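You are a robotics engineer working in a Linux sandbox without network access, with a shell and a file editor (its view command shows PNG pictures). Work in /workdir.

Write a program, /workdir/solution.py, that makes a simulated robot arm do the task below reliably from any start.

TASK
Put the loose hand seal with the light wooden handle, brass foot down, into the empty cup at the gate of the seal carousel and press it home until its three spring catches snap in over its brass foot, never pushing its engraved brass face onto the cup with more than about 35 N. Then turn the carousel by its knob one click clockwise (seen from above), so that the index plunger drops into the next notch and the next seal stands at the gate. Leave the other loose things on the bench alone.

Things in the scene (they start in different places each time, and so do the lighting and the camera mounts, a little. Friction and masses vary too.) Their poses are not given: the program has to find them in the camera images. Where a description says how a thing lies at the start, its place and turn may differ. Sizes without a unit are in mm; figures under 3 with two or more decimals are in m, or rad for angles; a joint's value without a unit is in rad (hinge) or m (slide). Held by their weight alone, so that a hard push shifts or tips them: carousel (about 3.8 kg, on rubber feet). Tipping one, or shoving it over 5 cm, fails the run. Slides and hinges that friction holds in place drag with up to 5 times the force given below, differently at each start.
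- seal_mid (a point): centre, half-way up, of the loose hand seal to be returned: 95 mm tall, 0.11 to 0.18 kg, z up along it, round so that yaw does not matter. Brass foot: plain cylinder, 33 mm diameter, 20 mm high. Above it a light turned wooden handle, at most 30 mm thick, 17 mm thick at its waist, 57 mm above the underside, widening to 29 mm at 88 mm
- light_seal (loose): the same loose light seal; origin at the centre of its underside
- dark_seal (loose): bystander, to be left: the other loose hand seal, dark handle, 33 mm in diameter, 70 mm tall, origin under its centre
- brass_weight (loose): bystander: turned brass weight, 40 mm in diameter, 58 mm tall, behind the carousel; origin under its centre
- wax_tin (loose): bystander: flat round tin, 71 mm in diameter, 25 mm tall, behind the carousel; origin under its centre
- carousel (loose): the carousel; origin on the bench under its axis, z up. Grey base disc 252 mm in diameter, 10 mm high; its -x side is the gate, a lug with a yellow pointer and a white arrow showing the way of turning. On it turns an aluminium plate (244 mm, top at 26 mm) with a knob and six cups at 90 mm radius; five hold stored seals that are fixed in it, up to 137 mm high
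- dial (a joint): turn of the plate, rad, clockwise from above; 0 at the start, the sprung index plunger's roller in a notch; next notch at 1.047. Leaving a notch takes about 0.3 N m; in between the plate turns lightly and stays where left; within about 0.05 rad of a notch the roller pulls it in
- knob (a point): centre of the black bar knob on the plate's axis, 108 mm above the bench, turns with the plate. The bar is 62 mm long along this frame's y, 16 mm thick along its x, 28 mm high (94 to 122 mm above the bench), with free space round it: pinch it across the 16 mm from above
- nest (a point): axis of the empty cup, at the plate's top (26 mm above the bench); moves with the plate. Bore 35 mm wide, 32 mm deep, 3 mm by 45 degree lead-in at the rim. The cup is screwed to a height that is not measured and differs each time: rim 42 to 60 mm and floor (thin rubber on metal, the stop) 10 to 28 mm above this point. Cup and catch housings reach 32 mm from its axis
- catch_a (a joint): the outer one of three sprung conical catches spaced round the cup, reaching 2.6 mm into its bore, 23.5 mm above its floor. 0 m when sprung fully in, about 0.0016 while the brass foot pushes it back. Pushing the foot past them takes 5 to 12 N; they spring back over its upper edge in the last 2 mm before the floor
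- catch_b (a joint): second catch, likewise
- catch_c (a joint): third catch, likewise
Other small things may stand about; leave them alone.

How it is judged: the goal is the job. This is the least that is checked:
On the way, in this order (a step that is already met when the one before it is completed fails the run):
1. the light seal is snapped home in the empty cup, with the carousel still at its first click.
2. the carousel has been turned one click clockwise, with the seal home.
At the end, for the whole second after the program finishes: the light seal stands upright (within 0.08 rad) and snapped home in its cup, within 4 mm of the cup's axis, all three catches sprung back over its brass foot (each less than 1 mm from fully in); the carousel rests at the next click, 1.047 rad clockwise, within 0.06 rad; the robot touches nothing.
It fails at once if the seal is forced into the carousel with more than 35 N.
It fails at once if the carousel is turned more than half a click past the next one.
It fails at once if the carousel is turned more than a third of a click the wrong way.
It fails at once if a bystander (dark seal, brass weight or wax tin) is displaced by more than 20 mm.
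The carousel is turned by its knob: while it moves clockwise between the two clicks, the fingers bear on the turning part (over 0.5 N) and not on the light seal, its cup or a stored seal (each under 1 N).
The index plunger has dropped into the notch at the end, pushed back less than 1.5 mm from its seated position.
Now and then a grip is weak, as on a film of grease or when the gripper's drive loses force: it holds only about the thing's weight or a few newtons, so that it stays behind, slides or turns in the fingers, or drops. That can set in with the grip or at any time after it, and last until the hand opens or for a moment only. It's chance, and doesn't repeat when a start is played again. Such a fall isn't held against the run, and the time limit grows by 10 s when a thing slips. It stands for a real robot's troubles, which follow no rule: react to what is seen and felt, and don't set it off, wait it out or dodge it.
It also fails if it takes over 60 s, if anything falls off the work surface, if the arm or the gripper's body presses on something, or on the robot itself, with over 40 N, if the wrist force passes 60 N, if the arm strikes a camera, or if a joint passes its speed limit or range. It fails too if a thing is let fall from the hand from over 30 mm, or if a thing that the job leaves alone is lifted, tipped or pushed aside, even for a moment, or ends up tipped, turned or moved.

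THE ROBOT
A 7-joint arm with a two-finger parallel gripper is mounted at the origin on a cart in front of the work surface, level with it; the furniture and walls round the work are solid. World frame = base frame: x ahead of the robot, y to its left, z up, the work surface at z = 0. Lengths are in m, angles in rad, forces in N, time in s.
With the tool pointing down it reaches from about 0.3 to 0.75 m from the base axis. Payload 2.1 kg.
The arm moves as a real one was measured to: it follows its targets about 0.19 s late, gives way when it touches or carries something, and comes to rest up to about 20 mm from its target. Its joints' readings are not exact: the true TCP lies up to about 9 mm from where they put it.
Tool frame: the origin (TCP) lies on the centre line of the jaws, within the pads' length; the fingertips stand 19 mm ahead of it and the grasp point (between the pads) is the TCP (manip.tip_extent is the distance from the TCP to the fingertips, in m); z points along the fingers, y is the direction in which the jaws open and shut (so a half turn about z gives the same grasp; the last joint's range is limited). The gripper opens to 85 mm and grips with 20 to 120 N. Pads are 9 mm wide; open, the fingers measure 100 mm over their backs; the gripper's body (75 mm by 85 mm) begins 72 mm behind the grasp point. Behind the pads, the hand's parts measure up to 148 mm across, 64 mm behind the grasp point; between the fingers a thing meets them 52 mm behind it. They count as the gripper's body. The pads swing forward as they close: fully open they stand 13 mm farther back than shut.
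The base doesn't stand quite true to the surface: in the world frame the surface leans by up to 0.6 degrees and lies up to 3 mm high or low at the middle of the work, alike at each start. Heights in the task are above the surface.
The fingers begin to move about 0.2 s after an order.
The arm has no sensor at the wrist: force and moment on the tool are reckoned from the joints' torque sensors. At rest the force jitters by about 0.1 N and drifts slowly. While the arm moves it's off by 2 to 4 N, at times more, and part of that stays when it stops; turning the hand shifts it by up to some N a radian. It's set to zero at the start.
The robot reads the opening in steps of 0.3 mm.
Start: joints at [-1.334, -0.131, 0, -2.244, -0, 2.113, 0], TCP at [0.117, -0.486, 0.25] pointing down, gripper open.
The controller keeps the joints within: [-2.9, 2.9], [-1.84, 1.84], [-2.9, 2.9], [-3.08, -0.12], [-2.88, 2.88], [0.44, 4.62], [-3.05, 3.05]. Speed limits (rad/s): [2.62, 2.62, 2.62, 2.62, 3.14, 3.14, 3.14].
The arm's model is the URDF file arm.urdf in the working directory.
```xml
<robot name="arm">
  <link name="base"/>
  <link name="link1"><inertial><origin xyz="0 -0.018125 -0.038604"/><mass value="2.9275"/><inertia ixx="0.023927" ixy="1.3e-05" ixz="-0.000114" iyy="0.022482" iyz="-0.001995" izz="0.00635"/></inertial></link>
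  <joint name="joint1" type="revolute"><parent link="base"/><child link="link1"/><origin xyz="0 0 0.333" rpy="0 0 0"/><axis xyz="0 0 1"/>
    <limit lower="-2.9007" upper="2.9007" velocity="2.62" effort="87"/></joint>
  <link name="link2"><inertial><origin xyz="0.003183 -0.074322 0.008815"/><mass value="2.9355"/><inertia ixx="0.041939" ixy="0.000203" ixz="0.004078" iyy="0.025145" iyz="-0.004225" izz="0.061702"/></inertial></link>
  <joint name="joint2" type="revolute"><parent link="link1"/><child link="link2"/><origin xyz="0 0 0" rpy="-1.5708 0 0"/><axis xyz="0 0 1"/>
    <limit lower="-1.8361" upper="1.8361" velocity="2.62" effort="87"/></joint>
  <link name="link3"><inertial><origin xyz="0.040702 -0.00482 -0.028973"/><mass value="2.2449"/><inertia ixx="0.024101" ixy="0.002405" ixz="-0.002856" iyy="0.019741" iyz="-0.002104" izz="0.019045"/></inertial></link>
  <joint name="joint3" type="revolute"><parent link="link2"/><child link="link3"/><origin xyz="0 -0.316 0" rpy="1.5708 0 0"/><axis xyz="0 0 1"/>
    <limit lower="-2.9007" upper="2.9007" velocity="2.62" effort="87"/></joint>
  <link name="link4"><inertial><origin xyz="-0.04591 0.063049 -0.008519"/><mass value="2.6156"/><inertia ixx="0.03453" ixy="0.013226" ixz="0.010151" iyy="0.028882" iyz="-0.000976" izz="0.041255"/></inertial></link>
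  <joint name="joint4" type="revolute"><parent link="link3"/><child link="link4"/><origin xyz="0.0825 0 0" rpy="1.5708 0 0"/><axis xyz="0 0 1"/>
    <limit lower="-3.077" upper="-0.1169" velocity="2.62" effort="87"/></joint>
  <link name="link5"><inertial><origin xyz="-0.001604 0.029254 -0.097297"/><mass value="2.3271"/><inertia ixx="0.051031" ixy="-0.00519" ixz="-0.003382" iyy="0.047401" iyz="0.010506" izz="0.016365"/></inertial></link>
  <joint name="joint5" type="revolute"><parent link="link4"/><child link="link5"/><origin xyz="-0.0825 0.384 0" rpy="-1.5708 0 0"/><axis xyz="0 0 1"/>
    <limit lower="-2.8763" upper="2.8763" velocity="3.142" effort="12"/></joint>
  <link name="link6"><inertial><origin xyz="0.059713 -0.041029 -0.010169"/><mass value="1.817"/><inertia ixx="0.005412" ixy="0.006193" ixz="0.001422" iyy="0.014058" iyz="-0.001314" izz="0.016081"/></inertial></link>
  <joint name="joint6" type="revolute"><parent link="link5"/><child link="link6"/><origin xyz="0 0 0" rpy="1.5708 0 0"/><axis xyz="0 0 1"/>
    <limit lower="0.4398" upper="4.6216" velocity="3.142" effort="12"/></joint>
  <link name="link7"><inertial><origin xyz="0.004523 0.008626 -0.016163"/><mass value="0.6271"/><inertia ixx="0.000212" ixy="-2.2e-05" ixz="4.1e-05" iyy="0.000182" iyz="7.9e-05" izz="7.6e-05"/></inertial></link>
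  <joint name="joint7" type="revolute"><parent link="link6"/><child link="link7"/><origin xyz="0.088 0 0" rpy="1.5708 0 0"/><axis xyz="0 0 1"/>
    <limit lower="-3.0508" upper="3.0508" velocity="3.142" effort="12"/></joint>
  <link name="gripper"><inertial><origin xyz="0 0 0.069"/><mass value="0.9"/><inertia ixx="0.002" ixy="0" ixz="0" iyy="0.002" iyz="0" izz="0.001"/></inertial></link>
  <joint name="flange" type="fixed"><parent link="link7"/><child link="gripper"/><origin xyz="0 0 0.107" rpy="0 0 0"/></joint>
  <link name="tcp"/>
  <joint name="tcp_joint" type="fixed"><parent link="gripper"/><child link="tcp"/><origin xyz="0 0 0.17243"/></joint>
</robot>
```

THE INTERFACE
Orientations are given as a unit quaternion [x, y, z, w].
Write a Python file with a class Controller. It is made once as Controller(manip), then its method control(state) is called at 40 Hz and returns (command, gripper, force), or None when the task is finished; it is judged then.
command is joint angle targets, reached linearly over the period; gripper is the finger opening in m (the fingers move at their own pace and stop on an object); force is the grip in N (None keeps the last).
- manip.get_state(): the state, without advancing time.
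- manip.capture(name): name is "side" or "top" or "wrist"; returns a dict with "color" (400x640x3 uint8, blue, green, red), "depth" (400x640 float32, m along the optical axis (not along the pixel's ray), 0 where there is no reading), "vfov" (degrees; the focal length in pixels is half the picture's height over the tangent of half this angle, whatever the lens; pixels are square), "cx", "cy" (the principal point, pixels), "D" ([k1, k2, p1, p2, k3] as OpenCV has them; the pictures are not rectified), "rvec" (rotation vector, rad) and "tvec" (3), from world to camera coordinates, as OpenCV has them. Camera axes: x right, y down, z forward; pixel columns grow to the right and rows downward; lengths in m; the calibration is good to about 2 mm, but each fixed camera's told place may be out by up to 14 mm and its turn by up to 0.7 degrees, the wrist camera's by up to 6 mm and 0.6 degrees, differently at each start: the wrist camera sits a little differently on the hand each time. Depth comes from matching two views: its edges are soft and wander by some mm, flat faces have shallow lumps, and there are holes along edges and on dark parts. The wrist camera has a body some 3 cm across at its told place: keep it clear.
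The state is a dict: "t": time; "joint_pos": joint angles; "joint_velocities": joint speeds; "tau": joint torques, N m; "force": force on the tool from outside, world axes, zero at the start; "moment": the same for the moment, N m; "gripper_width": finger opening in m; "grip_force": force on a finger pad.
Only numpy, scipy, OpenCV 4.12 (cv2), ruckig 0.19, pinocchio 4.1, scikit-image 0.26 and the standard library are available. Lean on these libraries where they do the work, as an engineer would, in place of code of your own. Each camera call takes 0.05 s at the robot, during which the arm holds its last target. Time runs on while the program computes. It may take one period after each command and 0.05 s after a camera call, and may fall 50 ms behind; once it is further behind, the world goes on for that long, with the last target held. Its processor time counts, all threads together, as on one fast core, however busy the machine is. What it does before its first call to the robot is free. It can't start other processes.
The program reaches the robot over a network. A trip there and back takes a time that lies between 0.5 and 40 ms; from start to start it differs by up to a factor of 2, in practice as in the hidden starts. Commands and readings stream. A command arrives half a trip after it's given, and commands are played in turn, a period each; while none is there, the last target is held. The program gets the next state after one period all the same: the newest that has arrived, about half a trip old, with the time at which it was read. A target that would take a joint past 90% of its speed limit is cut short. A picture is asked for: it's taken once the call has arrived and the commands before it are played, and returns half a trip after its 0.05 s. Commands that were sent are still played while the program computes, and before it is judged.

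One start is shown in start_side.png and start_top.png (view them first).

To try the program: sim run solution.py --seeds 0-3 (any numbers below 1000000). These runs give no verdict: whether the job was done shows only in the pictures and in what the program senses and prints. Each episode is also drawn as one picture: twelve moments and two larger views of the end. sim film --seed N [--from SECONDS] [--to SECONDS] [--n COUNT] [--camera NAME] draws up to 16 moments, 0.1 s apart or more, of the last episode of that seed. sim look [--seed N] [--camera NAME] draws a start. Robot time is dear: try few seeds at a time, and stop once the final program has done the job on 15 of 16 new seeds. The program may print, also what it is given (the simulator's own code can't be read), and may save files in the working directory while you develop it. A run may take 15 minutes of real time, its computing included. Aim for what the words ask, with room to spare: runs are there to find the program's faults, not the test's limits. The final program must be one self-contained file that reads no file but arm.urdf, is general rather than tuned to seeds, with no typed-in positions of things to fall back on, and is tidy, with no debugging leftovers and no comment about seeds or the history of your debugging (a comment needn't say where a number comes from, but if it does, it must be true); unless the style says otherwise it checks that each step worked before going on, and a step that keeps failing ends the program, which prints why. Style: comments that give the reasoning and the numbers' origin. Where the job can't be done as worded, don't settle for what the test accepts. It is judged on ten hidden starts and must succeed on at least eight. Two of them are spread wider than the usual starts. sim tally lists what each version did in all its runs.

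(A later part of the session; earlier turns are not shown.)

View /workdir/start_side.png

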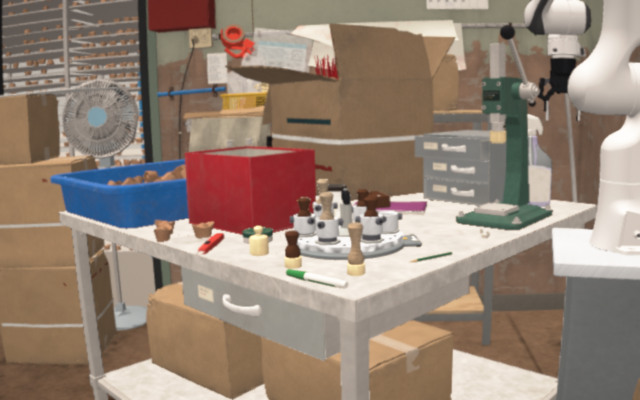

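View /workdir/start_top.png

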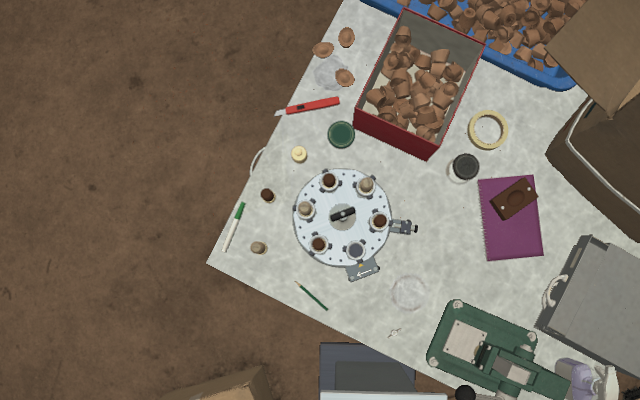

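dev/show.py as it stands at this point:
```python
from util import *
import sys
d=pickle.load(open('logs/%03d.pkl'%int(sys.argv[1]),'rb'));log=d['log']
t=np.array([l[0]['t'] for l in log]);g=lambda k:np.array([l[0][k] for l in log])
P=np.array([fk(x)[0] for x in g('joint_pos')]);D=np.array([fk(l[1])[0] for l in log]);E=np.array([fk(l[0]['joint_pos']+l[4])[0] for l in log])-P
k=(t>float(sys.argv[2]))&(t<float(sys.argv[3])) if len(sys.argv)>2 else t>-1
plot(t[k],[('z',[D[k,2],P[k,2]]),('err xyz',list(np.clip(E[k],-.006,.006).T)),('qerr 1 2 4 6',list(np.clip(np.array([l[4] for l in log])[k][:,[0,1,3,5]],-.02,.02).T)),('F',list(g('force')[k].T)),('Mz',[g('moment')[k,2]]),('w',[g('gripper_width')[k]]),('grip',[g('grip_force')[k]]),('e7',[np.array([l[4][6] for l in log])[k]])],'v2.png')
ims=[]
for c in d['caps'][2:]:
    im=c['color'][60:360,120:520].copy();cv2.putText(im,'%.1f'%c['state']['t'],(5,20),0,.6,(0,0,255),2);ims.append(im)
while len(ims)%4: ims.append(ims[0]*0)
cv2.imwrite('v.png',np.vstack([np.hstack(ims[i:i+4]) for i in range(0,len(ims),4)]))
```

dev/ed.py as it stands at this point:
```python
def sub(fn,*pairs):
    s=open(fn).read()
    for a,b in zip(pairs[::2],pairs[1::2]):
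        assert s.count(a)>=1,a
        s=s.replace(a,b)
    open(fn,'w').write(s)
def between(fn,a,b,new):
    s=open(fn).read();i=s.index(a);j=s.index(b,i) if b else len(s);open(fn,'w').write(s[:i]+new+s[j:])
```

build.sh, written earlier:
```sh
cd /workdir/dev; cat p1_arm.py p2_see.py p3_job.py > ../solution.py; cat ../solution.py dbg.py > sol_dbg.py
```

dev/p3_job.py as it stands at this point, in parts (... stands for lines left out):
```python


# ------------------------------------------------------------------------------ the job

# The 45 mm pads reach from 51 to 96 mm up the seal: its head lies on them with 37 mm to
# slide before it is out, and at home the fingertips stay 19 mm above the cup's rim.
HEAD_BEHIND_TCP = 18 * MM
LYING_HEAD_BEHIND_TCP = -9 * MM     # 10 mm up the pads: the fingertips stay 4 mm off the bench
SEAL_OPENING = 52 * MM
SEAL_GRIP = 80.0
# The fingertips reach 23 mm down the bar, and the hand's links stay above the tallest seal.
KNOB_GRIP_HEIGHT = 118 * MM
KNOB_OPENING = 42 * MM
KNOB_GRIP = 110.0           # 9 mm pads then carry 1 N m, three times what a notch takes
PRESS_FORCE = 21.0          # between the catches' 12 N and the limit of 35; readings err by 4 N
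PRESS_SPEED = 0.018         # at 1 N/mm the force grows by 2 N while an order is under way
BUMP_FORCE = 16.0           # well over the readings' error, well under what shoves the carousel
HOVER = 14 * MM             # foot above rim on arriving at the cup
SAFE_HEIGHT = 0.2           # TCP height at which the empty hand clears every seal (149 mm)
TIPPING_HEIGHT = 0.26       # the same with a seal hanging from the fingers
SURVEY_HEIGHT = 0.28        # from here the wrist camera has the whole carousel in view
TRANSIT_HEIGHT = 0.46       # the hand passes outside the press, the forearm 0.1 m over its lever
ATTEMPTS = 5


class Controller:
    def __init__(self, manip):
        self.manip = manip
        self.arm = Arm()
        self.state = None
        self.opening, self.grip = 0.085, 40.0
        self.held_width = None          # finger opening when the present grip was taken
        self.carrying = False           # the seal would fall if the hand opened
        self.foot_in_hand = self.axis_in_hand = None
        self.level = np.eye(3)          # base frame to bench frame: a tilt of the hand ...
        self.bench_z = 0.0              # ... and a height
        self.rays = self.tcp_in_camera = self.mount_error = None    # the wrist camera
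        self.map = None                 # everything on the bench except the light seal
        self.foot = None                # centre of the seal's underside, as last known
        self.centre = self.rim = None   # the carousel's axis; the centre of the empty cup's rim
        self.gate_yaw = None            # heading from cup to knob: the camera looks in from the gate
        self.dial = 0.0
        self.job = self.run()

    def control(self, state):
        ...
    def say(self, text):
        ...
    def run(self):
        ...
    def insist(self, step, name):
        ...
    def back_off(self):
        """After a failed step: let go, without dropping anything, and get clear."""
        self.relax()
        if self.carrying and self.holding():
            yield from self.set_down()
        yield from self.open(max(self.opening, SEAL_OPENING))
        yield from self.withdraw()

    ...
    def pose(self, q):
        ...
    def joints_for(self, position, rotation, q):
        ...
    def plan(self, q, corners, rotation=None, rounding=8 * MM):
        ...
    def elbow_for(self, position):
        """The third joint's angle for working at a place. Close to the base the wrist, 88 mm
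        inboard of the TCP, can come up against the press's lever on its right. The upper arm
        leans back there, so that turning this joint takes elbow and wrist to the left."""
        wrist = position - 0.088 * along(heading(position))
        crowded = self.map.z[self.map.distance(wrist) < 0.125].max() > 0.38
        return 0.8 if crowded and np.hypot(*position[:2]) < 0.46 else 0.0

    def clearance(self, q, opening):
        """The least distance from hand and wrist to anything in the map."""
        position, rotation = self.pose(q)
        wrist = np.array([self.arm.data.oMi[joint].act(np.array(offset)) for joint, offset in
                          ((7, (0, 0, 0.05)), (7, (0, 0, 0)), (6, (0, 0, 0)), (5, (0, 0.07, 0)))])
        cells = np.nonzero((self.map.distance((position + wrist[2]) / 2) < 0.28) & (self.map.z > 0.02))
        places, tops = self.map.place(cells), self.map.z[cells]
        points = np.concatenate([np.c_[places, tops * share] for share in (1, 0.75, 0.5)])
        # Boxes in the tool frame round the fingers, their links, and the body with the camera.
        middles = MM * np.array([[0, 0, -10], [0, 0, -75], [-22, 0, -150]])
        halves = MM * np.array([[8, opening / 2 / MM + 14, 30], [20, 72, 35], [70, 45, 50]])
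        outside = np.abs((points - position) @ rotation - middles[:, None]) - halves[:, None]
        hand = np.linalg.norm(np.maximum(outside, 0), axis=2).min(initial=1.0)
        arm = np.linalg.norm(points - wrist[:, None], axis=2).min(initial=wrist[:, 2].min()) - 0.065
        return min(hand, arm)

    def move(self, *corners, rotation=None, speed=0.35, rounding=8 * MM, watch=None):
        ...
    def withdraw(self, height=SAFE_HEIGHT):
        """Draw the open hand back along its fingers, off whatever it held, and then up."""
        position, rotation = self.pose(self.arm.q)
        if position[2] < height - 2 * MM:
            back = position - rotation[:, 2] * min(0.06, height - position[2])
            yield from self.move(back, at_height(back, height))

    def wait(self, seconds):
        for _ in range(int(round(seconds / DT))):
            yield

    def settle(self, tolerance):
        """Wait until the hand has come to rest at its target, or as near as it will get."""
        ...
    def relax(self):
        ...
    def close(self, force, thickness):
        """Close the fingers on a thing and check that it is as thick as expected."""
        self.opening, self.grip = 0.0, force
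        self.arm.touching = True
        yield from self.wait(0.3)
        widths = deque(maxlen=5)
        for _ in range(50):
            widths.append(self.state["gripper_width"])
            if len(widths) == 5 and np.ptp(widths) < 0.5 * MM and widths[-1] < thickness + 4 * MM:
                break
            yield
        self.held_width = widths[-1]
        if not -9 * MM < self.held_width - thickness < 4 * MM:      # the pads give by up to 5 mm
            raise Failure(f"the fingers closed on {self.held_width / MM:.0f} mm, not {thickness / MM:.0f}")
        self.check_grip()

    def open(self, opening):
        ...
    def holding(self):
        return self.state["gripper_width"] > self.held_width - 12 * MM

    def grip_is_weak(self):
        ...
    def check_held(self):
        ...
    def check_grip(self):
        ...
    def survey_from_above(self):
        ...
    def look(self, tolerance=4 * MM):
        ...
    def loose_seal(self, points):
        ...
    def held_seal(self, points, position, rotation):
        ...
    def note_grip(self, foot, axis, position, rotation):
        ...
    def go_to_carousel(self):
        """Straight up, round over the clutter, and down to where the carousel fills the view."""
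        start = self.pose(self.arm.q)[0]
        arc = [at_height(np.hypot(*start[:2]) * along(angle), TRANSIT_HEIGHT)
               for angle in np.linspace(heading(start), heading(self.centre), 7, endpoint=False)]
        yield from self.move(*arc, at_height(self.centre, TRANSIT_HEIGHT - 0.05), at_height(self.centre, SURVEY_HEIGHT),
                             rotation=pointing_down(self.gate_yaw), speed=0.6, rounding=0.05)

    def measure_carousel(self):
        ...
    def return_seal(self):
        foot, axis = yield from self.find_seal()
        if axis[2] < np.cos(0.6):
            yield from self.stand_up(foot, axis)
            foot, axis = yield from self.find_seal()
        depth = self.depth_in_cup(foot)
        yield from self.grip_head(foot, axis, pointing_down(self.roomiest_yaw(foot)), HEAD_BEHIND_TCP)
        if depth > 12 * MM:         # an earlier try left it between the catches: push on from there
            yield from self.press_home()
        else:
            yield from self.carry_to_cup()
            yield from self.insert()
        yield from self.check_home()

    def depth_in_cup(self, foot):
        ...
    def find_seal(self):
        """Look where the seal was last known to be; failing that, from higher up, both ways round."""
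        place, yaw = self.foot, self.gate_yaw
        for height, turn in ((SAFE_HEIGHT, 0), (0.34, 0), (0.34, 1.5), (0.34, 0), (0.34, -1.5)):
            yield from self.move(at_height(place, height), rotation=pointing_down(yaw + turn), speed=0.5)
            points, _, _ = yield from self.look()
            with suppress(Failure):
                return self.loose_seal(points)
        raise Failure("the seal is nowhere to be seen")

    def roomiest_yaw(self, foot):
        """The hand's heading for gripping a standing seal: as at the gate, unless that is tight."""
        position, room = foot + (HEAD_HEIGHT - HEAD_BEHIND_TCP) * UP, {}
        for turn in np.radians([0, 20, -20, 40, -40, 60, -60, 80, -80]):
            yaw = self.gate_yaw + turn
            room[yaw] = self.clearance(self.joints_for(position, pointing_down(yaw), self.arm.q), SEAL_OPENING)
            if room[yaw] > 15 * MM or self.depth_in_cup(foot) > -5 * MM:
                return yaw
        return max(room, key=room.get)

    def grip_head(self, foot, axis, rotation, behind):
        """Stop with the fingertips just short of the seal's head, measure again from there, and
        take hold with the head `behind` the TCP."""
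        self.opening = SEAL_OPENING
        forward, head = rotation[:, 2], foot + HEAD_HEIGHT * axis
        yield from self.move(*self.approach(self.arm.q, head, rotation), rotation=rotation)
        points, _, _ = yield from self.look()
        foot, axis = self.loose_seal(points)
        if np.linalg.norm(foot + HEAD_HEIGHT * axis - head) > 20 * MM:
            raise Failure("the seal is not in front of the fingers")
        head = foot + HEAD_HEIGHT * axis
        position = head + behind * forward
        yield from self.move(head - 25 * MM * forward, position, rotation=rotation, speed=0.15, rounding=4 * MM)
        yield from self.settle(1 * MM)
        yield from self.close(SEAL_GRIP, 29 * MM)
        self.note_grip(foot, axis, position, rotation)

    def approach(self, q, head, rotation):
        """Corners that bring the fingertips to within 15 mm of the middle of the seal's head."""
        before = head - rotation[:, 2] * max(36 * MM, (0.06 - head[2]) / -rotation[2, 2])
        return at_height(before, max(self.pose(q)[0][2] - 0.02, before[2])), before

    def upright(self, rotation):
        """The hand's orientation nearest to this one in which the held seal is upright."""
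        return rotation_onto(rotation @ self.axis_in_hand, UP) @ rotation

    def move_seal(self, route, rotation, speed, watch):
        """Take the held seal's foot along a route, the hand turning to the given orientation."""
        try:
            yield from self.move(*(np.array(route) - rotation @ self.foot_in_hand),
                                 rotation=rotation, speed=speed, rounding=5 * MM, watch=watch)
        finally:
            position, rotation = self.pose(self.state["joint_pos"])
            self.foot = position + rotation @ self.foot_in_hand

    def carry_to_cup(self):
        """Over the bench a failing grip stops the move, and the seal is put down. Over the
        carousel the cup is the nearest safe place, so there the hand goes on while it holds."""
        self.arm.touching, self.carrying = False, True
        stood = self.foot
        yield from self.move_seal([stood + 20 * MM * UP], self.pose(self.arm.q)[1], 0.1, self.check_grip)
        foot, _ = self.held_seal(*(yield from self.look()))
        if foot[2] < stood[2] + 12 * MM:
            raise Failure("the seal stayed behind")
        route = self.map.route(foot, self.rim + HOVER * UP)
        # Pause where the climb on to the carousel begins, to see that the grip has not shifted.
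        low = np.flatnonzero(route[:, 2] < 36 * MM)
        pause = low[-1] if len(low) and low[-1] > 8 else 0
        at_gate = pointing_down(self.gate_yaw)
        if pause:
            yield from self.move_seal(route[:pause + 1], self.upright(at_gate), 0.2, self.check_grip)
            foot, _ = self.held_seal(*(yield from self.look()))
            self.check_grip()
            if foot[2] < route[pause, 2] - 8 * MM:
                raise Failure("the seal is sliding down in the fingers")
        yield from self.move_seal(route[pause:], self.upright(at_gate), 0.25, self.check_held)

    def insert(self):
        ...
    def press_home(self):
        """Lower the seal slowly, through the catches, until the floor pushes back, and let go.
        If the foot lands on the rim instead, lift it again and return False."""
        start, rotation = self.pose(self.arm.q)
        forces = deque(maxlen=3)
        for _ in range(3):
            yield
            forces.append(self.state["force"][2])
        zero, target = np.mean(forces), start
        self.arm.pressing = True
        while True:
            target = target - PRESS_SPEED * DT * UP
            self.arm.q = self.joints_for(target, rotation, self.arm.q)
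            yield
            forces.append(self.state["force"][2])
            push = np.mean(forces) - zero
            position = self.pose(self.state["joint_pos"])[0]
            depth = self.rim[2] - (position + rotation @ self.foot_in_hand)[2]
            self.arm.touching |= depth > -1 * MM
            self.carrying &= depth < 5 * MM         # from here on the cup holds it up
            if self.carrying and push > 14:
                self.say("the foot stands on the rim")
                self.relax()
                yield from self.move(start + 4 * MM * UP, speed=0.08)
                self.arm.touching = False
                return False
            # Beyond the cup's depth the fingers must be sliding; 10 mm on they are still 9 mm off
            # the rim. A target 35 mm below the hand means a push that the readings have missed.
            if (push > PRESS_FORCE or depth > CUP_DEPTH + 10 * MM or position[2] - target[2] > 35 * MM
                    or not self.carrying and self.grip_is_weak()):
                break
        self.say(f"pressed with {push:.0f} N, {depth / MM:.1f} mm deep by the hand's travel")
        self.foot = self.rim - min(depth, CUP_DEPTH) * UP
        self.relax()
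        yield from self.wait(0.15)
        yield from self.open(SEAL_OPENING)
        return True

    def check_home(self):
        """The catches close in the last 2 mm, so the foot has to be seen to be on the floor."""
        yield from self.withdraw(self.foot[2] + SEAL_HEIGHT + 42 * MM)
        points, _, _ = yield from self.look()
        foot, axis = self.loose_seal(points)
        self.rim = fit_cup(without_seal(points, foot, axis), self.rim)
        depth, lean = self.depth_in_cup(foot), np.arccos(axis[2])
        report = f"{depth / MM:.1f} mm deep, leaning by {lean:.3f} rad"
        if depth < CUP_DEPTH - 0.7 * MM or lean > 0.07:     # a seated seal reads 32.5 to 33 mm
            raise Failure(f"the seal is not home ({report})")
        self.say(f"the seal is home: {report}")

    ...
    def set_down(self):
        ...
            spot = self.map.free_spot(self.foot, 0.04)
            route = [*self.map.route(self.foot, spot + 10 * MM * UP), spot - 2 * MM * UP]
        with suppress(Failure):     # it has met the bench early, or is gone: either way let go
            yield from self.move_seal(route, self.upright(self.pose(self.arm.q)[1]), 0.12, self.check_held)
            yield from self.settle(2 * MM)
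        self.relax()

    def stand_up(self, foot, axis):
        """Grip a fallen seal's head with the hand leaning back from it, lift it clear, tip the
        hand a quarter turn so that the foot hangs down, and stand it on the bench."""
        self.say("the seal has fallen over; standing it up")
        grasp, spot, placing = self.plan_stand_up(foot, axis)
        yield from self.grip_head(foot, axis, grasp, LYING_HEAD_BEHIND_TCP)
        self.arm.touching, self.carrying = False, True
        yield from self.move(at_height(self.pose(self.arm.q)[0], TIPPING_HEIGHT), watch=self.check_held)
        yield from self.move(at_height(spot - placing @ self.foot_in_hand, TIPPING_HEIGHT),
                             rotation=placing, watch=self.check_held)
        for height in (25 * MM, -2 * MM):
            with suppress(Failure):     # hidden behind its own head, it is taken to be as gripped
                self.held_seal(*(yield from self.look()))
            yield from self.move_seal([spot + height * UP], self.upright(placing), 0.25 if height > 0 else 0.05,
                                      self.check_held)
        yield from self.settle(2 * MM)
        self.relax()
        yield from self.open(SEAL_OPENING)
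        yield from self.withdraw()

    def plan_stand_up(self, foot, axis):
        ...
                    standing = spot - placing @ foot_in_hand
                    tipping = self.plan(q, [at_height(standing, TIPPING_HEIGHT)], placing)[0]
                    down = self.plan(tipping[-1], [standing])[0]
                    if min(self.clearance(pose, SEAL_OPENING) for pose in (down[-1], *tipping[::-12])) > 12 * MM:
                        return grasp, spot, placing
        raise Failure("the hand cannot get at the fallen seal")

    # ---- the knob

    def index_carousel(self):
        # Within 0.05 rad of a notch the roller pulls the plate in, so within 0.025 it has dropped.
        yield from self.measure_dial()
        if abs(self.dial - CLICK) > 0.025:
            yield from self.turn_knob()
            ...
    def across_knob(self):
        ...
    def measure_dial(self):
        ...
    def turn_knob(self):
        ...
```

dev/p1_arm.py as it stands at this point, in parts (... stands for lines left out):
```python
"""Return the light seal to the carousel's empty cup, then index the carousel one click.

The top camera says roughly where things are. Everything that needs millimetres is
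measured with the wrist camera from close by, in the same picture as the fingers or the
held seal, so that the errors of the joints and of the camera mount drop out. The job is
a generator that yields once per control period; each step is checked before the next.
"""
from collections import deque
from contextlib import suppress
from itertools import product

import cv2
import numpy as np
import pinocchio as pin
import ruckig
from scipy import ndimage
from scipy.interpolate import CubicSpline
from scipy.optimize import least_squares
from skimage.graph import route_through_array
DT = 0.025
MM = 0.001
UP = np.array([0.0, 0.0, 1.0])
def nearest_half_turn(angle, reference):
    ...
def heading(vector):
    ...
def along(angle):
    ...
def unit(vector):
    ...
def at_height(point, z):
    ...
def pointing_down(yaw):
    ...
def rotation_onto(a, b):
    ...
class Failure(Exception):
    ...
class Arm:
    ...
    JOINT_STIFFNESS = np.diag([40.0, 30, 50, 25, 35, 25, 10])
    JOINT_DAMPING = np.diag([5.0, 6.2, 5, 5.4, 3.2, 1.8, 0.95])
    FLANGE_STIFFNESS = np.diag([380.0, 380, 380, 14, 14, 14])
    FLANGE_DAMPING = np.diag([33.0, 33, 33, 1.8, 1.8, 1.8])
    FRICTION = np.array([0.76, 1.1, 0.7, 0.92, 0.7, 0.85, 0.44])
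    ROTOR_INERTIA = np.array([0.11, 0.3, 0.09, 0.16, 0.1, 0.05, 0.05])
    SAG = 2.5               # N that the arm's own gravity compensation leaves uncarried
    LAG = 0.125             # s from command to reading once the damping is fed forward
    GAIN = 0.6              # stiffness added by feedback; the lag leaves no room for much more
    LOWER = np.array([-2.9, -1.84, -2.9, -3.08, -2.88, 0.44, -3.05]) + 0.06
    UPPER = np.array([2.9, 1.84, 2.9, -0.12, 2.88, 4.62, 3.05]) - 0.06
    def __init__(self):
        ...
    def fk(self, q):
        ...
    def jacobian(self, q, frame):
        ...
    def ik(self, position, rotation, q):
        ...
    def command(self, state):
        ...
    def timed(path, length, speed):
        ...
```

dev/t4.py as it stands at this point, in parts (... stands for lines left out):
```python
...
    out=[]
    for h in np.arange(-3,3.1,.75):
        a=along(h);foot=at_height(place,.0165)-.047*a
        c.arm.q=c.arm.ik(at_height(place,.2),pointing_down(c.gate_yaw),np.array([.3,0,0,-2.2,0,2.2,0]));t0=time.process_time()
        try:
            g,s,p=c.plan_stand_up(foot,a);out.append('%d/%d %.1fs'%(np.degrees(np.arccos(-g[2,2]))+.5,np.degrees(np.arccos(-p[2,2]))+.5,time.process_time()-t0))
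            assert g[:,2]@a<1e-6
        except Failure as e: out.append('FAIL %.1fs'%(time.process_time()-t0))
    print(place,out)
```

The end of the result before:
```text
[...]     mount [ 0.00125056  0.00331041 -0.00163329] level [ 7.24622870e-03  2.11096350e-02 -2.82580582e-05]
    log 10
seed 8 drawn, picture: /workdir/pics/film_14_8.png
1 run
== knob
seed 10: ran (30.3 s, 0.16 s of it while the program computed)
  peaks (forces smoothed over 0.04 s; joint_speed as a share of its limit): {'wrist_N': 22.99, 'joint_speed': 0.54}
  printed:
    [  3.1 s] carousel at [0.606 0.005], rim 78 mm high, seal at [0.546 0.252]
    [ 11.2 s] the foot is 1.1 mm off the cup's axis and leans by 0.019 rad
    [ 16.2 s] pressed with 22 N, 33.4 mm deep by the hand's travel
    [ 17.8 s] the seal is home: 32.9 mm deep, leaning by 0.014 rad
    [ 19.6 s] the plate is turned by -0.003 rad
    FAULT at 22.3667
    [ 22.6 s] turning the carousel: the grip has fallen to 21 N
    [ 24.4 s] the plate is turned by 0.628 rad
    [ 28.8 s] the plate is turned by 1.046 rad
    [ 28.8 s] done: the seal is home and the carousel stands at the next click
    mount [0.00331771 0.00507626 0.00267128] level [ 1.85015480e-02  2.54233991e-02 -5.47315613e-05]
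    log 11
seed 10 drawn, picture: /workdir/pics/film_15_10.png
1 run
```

```bash
cd /workdir/dev; python show.py 8; cp v.png va.png; cp v2.png vb.png; python show.py 9; cp v.png vc.png; cp v2.png vd.png; python show.py 10 12 24; cd ..; sim film --seed 6 --from 9.5 --to 27 --n 16 --camera side; sim film --seed 5 --from 8.4 --to 14 --n 16 --camera wrist
```

View /workdir/dev/va.png

View /workdir/dev/vc.png

View /workdir/dev/v2.png

```text
picture: /workdir/pics/part_0_6.png
picture: /workdir/pics/part_1_5.png
```

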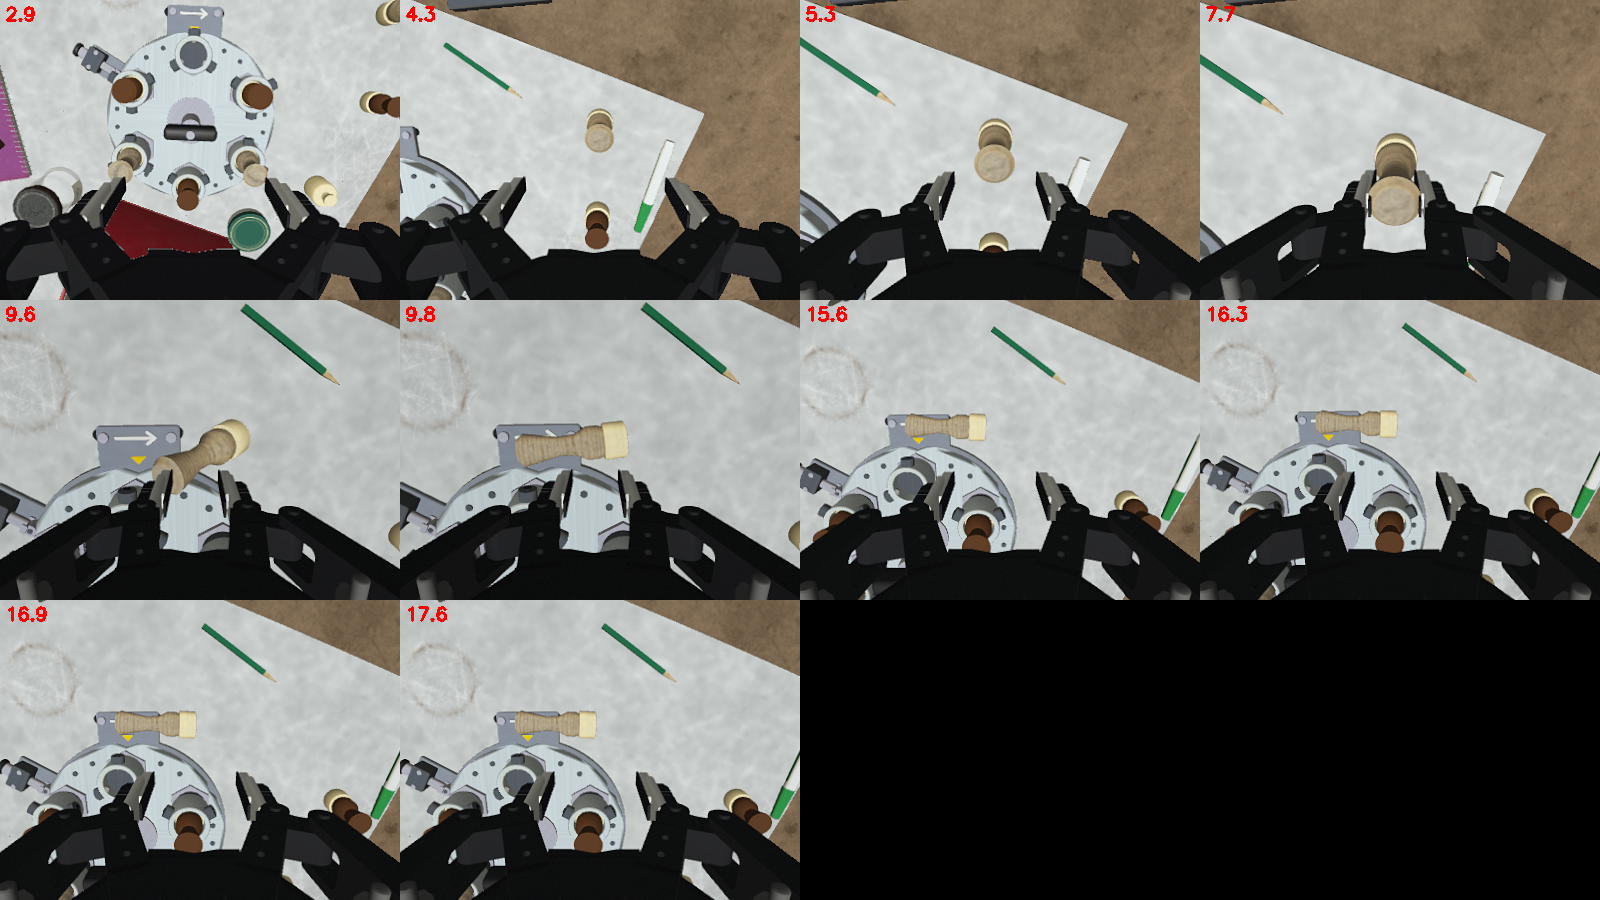

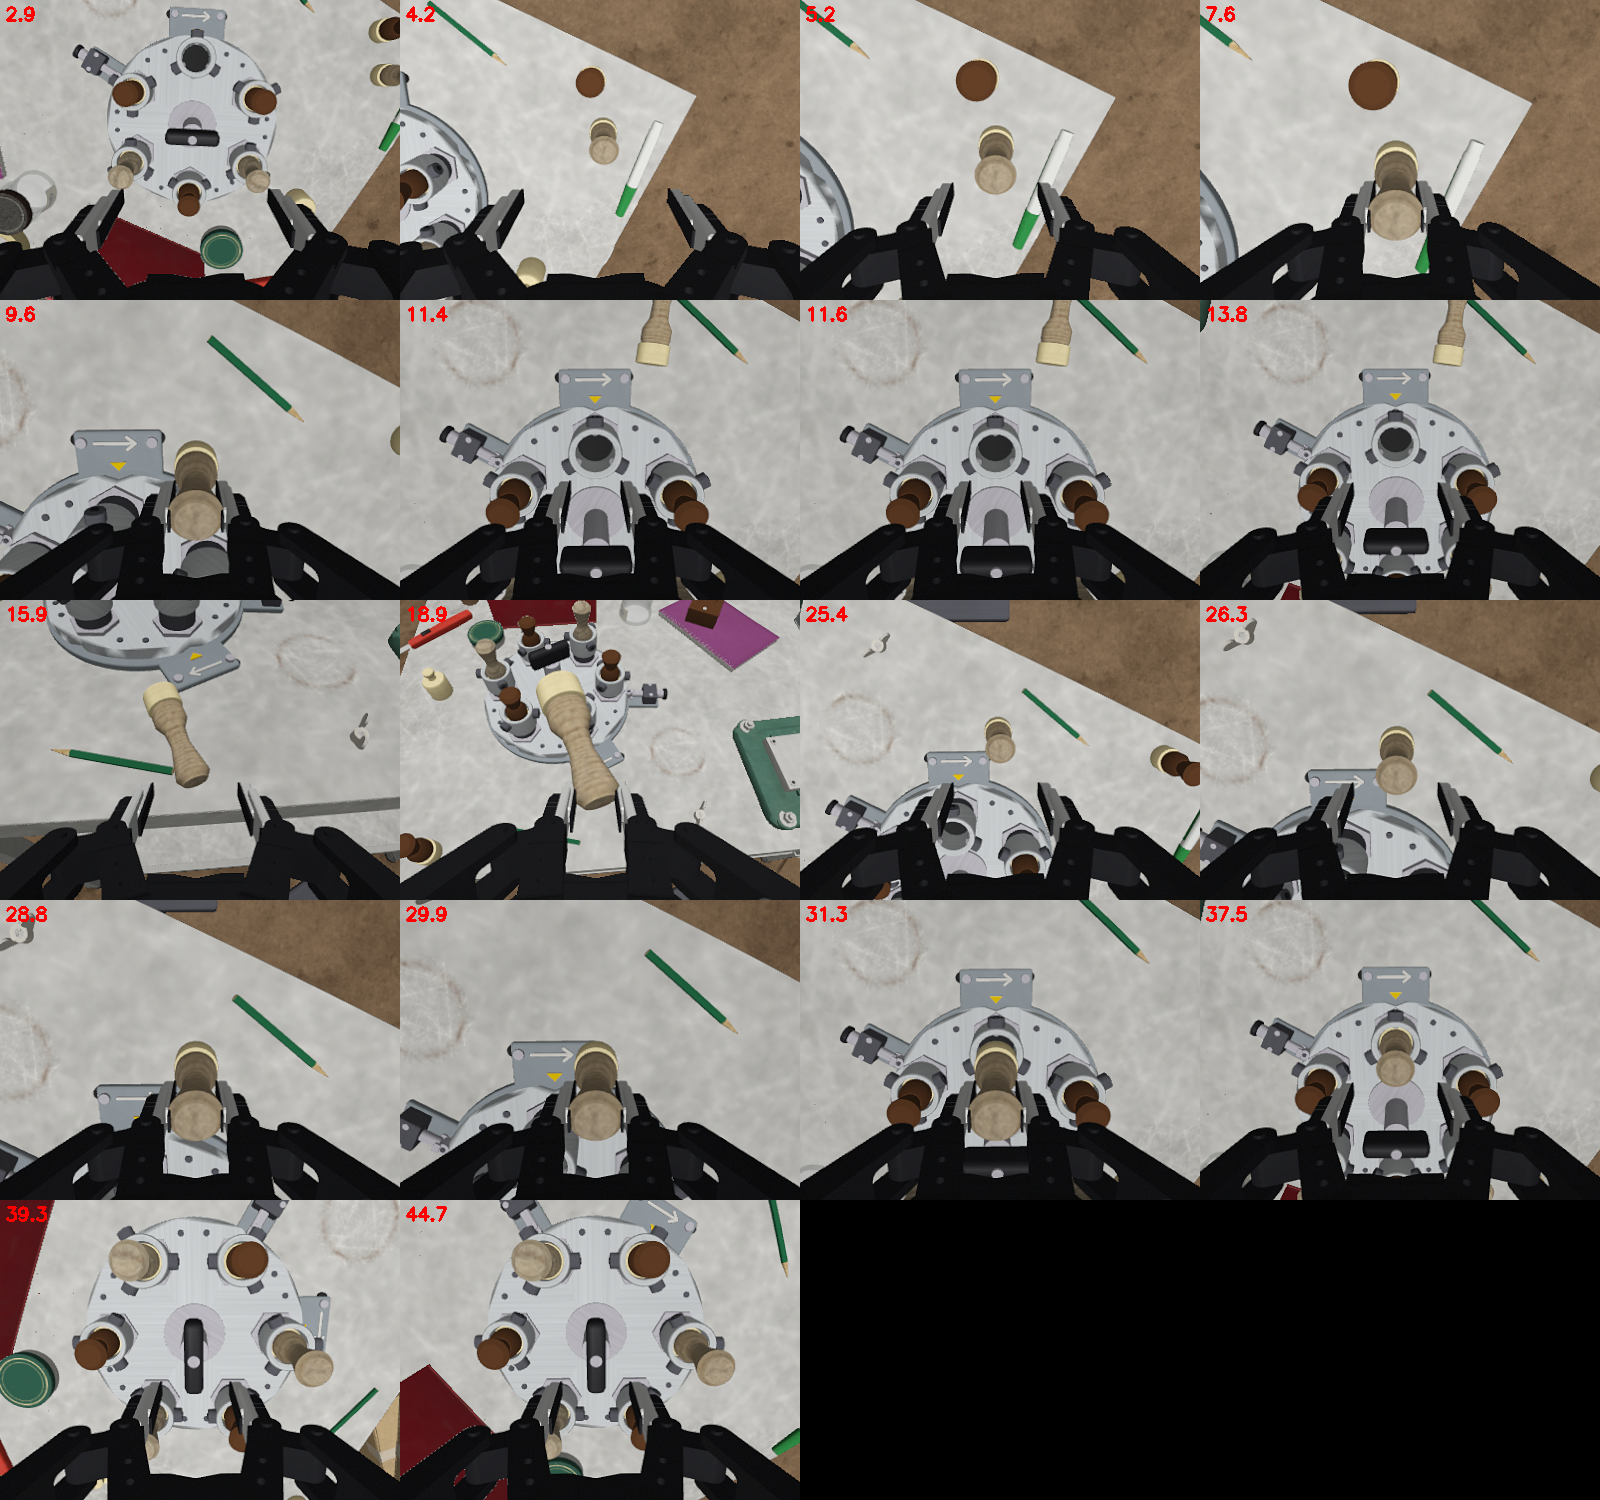

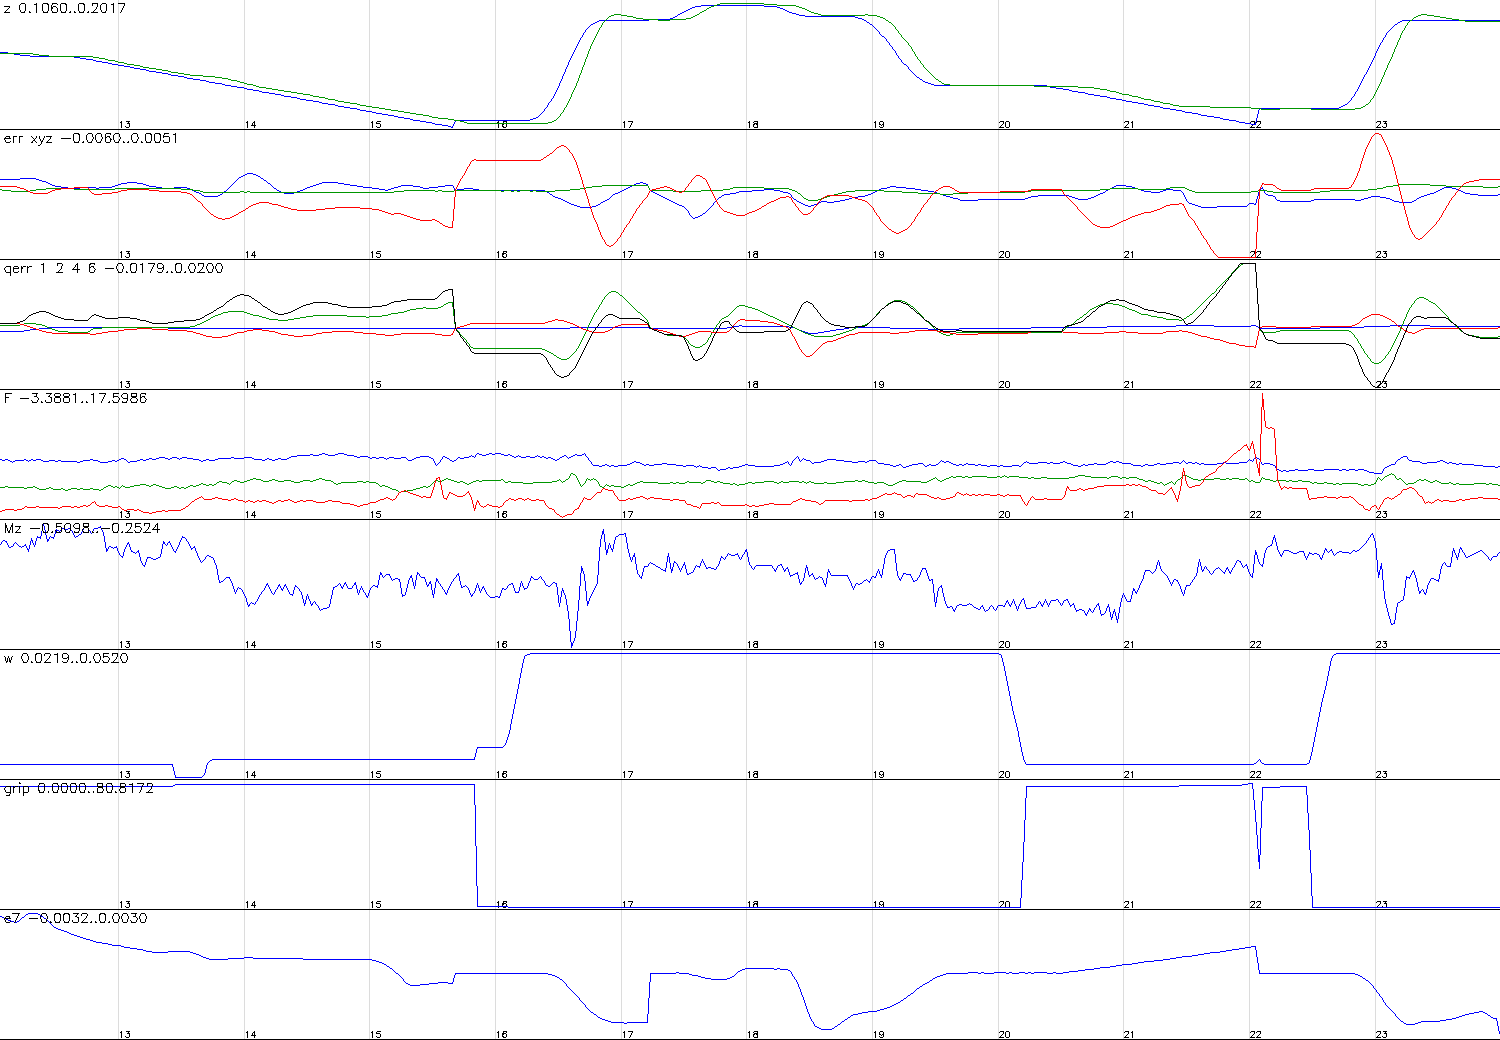

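```bash
cd /workdir/dev; python - <<'E'
from ed import *
f='p3_job.py'
between(f,"# The 45 mm pads reach","# The fingertips reach 23","""# Ways to grip the seal: how far up it, how thick it is there, how far behind the TCP that
# place comes to lie, and the fingers' opening on the way in.
Grasp = namedtuple("Grasp", "height thickness behind opening")
# The 45 mm pads reach from 51 to 96 mm up the seal: its head lies on them with 37 mm to
# slide before it is out, and at home the fingertips stay 19 mm above the cup's rim.
BY_HEAD = Grasp(HEAD_HEIGHT, 29 * MM, 18 * MM, 52 * MM)
# For a fallen seal: this takes the least room, and the fingertips stay 6 mm off the bench.
BY_WAIST = Grasp(55 * MM, 19 * MM, -11 * MM, 36 * MM)
SEAL_GRIP = 80.0
""")
sub(f,"PRESS_FORCE = 21.0          # between the catches' 12 N and the limit of 35; readings err by 4 N\n",
"PRESS_FORCE = 21.0          # between the catches' 12 N and the limit of 35; readings err by 4 N\nSEAT_FORCE = 16.0           # enough once the hand's travel says that the foot is on the floor\n",
"""            if (push > PRESS_FORCE or depth > CUP_DEPTH + 10 * MM or position[2] - target[2] > 35 * MM
                    or not self.carrying and self.grip_is_weak()):
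""","""            if (push > (SEAT_FORCE if depth > CUP_DEPTH else PRESS_FORCE)
                    or depth > CUP_DEPTH + 10 * MM or position[2] - target[2] > 35 * MM
                    or (not self.carrying and self.grip_is_weak())):
""",
"""        yield from self.open(max(self.opening, SEAL_OPENING))
        yield from self.withdraw()
""","""        yield from self.open(self.opening or self.grasp_opening)
        yield from self.withdraw()
""",
'''        self.opening, self.grip = 0.0, force
''','''        self.grasp_opening, self.opening, self.grip = self.opening, 0.0, force
''',
"        self.held_width = None          # finger opening when the present grip was taken\n",
"        self.grasp_opening = None       # finger opening before the present grip was taken ...\n        self.held_width = None          # ... and just after\n",
"""        foot, axis = yield from self.find_seal()
        if axis[2] < np.cos(0.6):
            yield from self.stand_up(foot, axis)
            foot, axis = yield from self.find_seal()
""","""        points, foot, axis = yield from self.find_seal()
        for _ in range(2):
            if axis[2] < UPRIGHT:
                yield from self.stand_up(points, foot, axis)
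                points, foot, axis = yield from self.find_seal()
        if axis[2] < UPRIGHT:
            raise Failure("the seal is still lying")
""","ATTEMPTS = 5","UPRIGHT = np.cos(0.6)       # a seal that leans more than this has fallen over\nATTEMPTS = 5",
"self.grip_head(foot, axis, pointing_down(self.roomiest_yaw(foot)), HEAD_BEHIND_TCP)","self.grip_seal(foot, axis, pointing_down(self.roomiest_yaw(foot)), BY_HEAD)",
"                return self.loose_seal(points)","                return points, *self.loose_seal(points)",
"(HEAD_HEIGHT - HEAD_BEHIND_TCP)","(BY_HEAD.height - BY_HEAD.behind)",
"        place, yaw = self.foot, self.gate_yaw\n","        yield from self.straighten()\n        place, yaw = self.foot, self.gate_yaw\n",
"    def wait(self, seconds):",'''    def straighten(self):
        """If a fallen seal has left the wrist tipped or wound up, undo that joint by joint."""
        position, rotation = self.pose(self.arm.q)
        if rotation[2, 2] < -0.95 and abs(self.arm.q[6]) < 2.0:
            return
        position = at_height(position, SURVEY_HEIGHT)
        yield from self.move(position)
        goal = self.joints_for(position, pointing_down(self.gate_yaw), self.survey_joints)
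        for q in self.arm.timed(np.linspace(self.arm.q, goal, 30), 0.0, 1.0):
            self.arm.q = q
            yield

    def wait(self, seconds):''',
"        self.dial = 0.0\n","        self.survey_joints = None       # an ordinary posture, with the hand over the carousel\n        self.dial = 0.0\n",
"speed=0.6, rounding=0.05)\n","speed=0.6, rounding=0.05)\n        self.survey_joints = self.arm.q\n",
"self.held_width - 12 * MM","self.held_width - 8 * MM",
)
between(f,"    def grip_head(","    def upright(",'''    def grip_seal(self, foot, axis, rotation, grasp):
        """Stop with the fingertips just short of the seal, measure again from there, take hold."""
        self.opening = grasp.opening
        forward, place = rotation[:, 2], foot + grasp.height * axis
        yield from self.move(*self.approach(place, forward), rotation=rotation)
        points, _, _ = yield from self.look()
        foot, axis = self.loose_seal(points)
        if np.linalg.norm(foot + grasp.height * axis - place) > 20 * MM:
            raise Failure("the seal is not in front of the fingers")
        place = foot + grasp.height * axis
        position = place + grasp.behind * forward
        yield from self.move(place - 28 * MM * forward, position, rotation=rotation, speed=0.15, rounding=4 * MM)
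        yield from self.settle(1 * MM)
        yield from self.close(SEAL_GRIP, grasp.thickness)
        self.note_grip(foot, axis, position, rotation)

    def approach(self, place, forward):
        """Corners that bring the hand, from above, to where its fingers point at a place on the
        seal from just clear of it: 10 mm from a standing seal's top, 25 mm over a fallen one."""
        before = place - forward * max(36 * MM, (0.075 - place[2]) / -forward[2])
        return at_height(before, max(self.pose(self.arm.q)[0][2] - 0.02, before[2])), before

''')
between(f,"    def upright(","    def move_seal",'''    def aimed(self, rotation, axis=UP):
        """The hand's orientation nearest to this one in which the held seal has the given axis."""
        return rotation_onto(rotation @ self.axis_in_hand, axis) @ rotation

''')
sub(f,"self.upright(","self.aimed(")
between(f,"    def clearance(","    def move(",'''    def clearance(self, q):
        """The least distance from the hand behind the fingers, or the wrist, to the map."""
        position, rotation = self.pose(q)
        wrist = np.array([self.arm.data.oMi[joint].act(np.array(offset)) for joint, offset in
                          ((7, (0, 0, 0.05)), (7, (0, 0, 0)), (6, (0, 0, 0)), (5, (0, 0.07, 0)))])
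        cells = np.nonzero((self.map.distance((position + wrist[2]) / 2) < 0.28) & (self.map.z > 0.02))
        places, tops = self.map.place(cells), self.map.z[cells]
        points = np.concatenate([np.c_[places, tops * share] for share in (1, 0.75, 0.5)])
        local = (points - position) @ rotation
        links = box_distance(local, (-20, -72, -110), (20, 72, -40))
        body = box_distance(local, (-92, -45, -200), (45, 45, -100))        # with the camera
        arm = np.linalg.norm(points - wrist[:, None], axis=2).min(initial=wrist[:, 2].min()) - 0.065
        return min(links.min(initial=1.0), body.min(initial=1.0), arm)

''')
between(f,"    def roomiest_yaw(","    def grip_seal",'''    def roomiest_yaw(self, points, foot):
        """The hand's heading for gripping a standing seal: as at the gate, unless that is tight."""
        if self.depth_in_cup(foot) > -5 * MM:
            return self.gate_yaw
        position, room = foot + (BY_HEAD.height - BY_HEAD.behind) * UP, {}
        for yaw in self.gate_yaw + np.radians([0, 20, -20, 40, -40, 60, -60, 80, -80]):
            rotation = pointing_down(yaw)
            room[yaw] = min(self.clearance(self.joints_for(position, rotation, self.arm.q)),
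                            finger_room(points, position, rotation, BY_HEAD.opening))
            if room[yaw] > 15 * MM:
                break
        return max(room, key=room.get)

''')
sub(f,"        yield from self.grip_seal(foot, axis, pointing_down(self.roomiest_yaw(foot)), BY_HEAD)","        yield from self.grip_seal(foot, axis, pointing_down(self.roomiest_yaw(points, foot)), BY_HEAD)",
'''                return points, *self.loose_seal(points)''','''                foot, axis = self.loose_seal(points)
                points = near(points[points[:, 2] > 3.5 * MM], foot, 0.16)
                return points[outline_distance(points, foot, axis, SEAL_OUTLINE) > 6 * MM], foot, axis''',
'''failing that, from higher up, both ways round."""''','''failing that, from higher up, turning the
        hand so that it hides something else. Returns the points round the seal, and its pose."""''',
"self.open(SEAL_OPENING)\n        return True","self.open(BY_HEAD.opening)\n        return True")
between(f,"    def stand_up(","    # ---- the knob",'''    def stand_up(self, points, foot, axis):
        """Grip a fallen seal with the hand leaning towards its head, lift it clear, tip the hand
        a quarter turn so that the foot hangs down, and stand it on the bench. Where there is
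        no room for that, first lay it down somewhere with more."""
        taking, placing, new_foot, new_axis = self.plan_stand_up(points, foot, axis)
        self.say("the seal has fallen over; " + ("standing it up" if new_axis[2] else "moving it into the open"))
        yield from self.grip_seal(foot, axis, taking, BY_WAIST)
        self.arm.touching, self.carrying = False, True
        yield from self.move(at_height(self.pose(self.arm.q)[0], TIPPING_HEIGHT), watch=self.check_held)
        yield from self.move(at_height(new_foot - placing @ self.foot_in_hand, TIPPING_HEIGHT),
                             rotation=placing, watch=self.check_held)
        for height, speed in ((25 * MM, 0.3), (-2 * MM, 0.06)):
            with suppress(Failure):     # if the hand hides it, it is taken to be as it was gripped
                self.held_seal(*(yield from self.look()))
            yield from self.move_seal([new_foot + height * UP], self.aimed(placing, new_axis), speed, self.check_held)
        yield from self.settle(2 * MM)
        self.relax()
        yield from self.open(BY_WAIST.opening + 6 * MM)
        yield from self.withdraw()

    def plan_stand_up(self, points, foot, axis):
        """Hand orientations for taking up and putting down, and the seal's new pose, all within
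        reach and clear of things. The less the hand leans at first, the more it must afterwards."""
        waist = foot + BY_WAIST.height * axis
        spots = [self.map.free_spot(waist, room) for room in (0.06, 0.11)]
        takings = []
        # Turned about, the hand hides more of the seal from the camera: that comes second.
        for about, lean in product((0, np.pi), np.radians([45, 32, 20, 0])):
            taking = pointing_down(heading(axis)) @ pin.exp3(np.array([0, -lean, 0])) @ pin.exp3(about * UP)
            position = waist + BY_WAIST.behind * taking[:, 2]
            if finger_room(points, position, taking, BY_WAIST.opening) > 1.5 * MM:
                with suppress(Failure):
                    down = self.rehearse(self.arm.q, [*self.approach(waist, taking[:, 2]), position], taking, 4 * MM)
                    lifted = self.rehearse(down, [at_height(position, TIPPING_HEIGHT)], taking, 4 * MM)
                    takings.append((lean, taking, taking.T @ (foot - position), lifted))

        def rests():
            for lean, *taken in takings:
                for turn, spot in product((0, 0.7, -0.7, 1.4, -1.4, 2.1, -2.1) if lean else (), spots):
                    yield *taken, pin.exp3(turn * UP) @ rotation_onto(axis, UP), spot, UP
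            for (_, *taken), turn in product(takings[::-1], (np.pi / 2, np.pi / 4, -np.pi / 2)):
                lying = along(heading(spots[1]) + turn)
                spot = spots[1] + FOOT_RADIUS * UP - SEAL_HEIGHT / 2 * lying
                yield *taken, rotation_onto(along(heading(axis)), lying), spot, lying

        for taking, foot_in_hand, lifted, turn, new_foot, new_axis in rests():
            placing = turn @ taking
            position = new_foot - placing @ foot_in_hand
            with suppress(Failure):
                over = self.rehearse(lifted, [at_height(position, TIPPING_HEIGHT)], placing, 12 * MM)
                self.rehearse(over, [position], placing, 12 * MM)
                return taking, placing, new_foot, new_axis
        raise Failure("the hand cannot get at the fallen seal")

    def rehearse(self, q, corners, rotation, room):
        """The joints at the end of a move, provided that it has room to spare all the way."""
        path = self.plan(q, corners, rotation)[0]
        if (np.minimum(path - Arm.LOWER, Arm.UPPER - path).min() < 0.06
                or any(self.clearance(pose) < room for pose in path[::-8])):
            raise Failure("no room")
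        return path[-1]

''')
sub('p1_arm.py',"import deque","import deque, namedtuple")
sub('p2_see.py',"def thin(",'''def box_distance(points, low, high):
    """Distance of points from a box whose corners are given in mm; 0 inside."""
    return np.linalg.norm(points - np.clip(points, MM * np.array(low), MM * np.array(high)), axis=1)


def finger_room(points, position, rotation, opening):
    """How near points come to the fingers, 8 mm thick at the tips and 14 mm behind, as they
    close from this opening. The nearest few points are passed over as strays."""
    local, half = (points - position) @ rotation, opening / 2 / MM
    distance = np.minimum(box_distance(local, (-5, -half - 8, -8), (5, half + 8, 19)),
                          box_distance(local, (-9, -half - 14, -40), (9, half + 14, -8)))
    return np.sort(distance)[12] if len(distance) > 12 else 1.0


def thin(''')
E
sh build.sh; grep -n "SEAL_OPENING\|HEAD_BEHIND" p3_job.py
cat > t4.py <<'E'
exec(open('rep.py').read());import time
def tryit(c,pts,foot,a):
    t0=time.process_time()
    try:
        g,p,s,ax=c.plan_stand_up(pts,foot,a);return '%d/%d%s %.1fs'%(np.degrees(np.arccos(-g[2,2]))+.5,np.degrees(np.arccos(-p[2,2]))+.5,'' if ax[2] else 'L',time.process_time()-t0)
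    except Failure as e: return 'FAIL %.1fs'%(time.process_time()-t0)
for n,i in ((8,6),(9,7)):
    d,c,V=load(n);v=V[i];c.foot=v['p'];foot,a=c.loose_seal(v['P']);c.arm.q=v['pic']['state']['joint_pos'];P=near(v['P'][v['P'][:,2]>.0035],foot,.16);P=P[outline_distance(P,foot,a,SEAL_OUTLINE)>.006]
    print(foot,a,tryit(c,P,foot,a))
for n in (0,3):
  d,c,V=load(n);c.gate_yaw=heading(c.centre-c.rim);P=V[0]['P'];P=P[P[:,2]>.0035];P=P[(c.map.grown(.01)[c.map.cell(P)]>.005)]
  for place in (c.centre+.18*along(c.gate_yaw+1.9),c.centre+.18*along(c.gate_yaw+2.7),np.array([.56,.3,0])):
    out=[]
    for h in np.arange(-3,3.1,.75):
        a=along(h);foot=at_height(place,.0165)-.047*a
        c.arm.q=c.arm.ik(at_height(place,.2),pointing_down(c.gate_yaw),np.array([.3,0,0,-2.2,0,2.2,0]));out.append(tryit(c,near(P,foot,.16),foot,a))
    print(place,out)
E
OMP_NUM_THREADS=1 python t4.py
```

```text
[0.4748 0.13   0.0163] [-0.1406 -0.987   0.0773] FAIL 0.1s
[0.4327 0.123  0.0172] [-0.9869  0.1549 -0.0443] 20/73 1.5s
[0.4164 0.1872 0.1221] ['20/70 1.6s', 'FAIL 0.3s', '0/0L 0.6s', '0/0L 0.6s', 'FAIL 0.3s', '20/20L 1.9s', '20/20L 2.5s', 'FAIL 0.2s', '45/45 0.4s']
[0.3633 0.0574 0.1221] ['0/0L 0.3s', '0/0L 0.4s', '0/0L 0.4s', '20/70 1.0s', '0/0L 0.3s', '0/0L 0.3s', '0/0L 1.0s', '45/45 0.4s', '0/0L 0.3s']
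[0.56 0.3  0.  ] ['32/58 1.3s', '32/58 0.5s', '32/58 0.4s', '45/45 0.5s', '20/70 0.5s', '20/70 0.7s', '45/45 0.5s', '45/45 0.4s', '32/58 0.5s']
[0.4763 0.1444 0.    ] ['FAIL 0.2s', '0/0L 0.3s', '0/0L 0.3s', '0/0L 0.3s', 'FAIL 0.2s', '45/45 0.5s', '32/58 0.7s', '45/45 0.6s', '45/45 0.5s']
[0.3714 0.0514 0.    ] ['0/0L 0.2s', '0/0L 0.3s', '20/70 0.4s', '20/70 0.4s', '0/0L 0.2s', '20/70 0.6s', '45/45 1.3s', '20/70 1.4s', '0/0L 0.2s']
[0.56 0.3  0.  ] ['20/70 0.4s', '0/0L 0.2s', 'FAIL 0.2s', '45/45 0.5s', '20/70 0.4s', '20/70 0.6s', '45/45 0.6s', 'FAIL 0.2s', '0/0L 0.3s']
```

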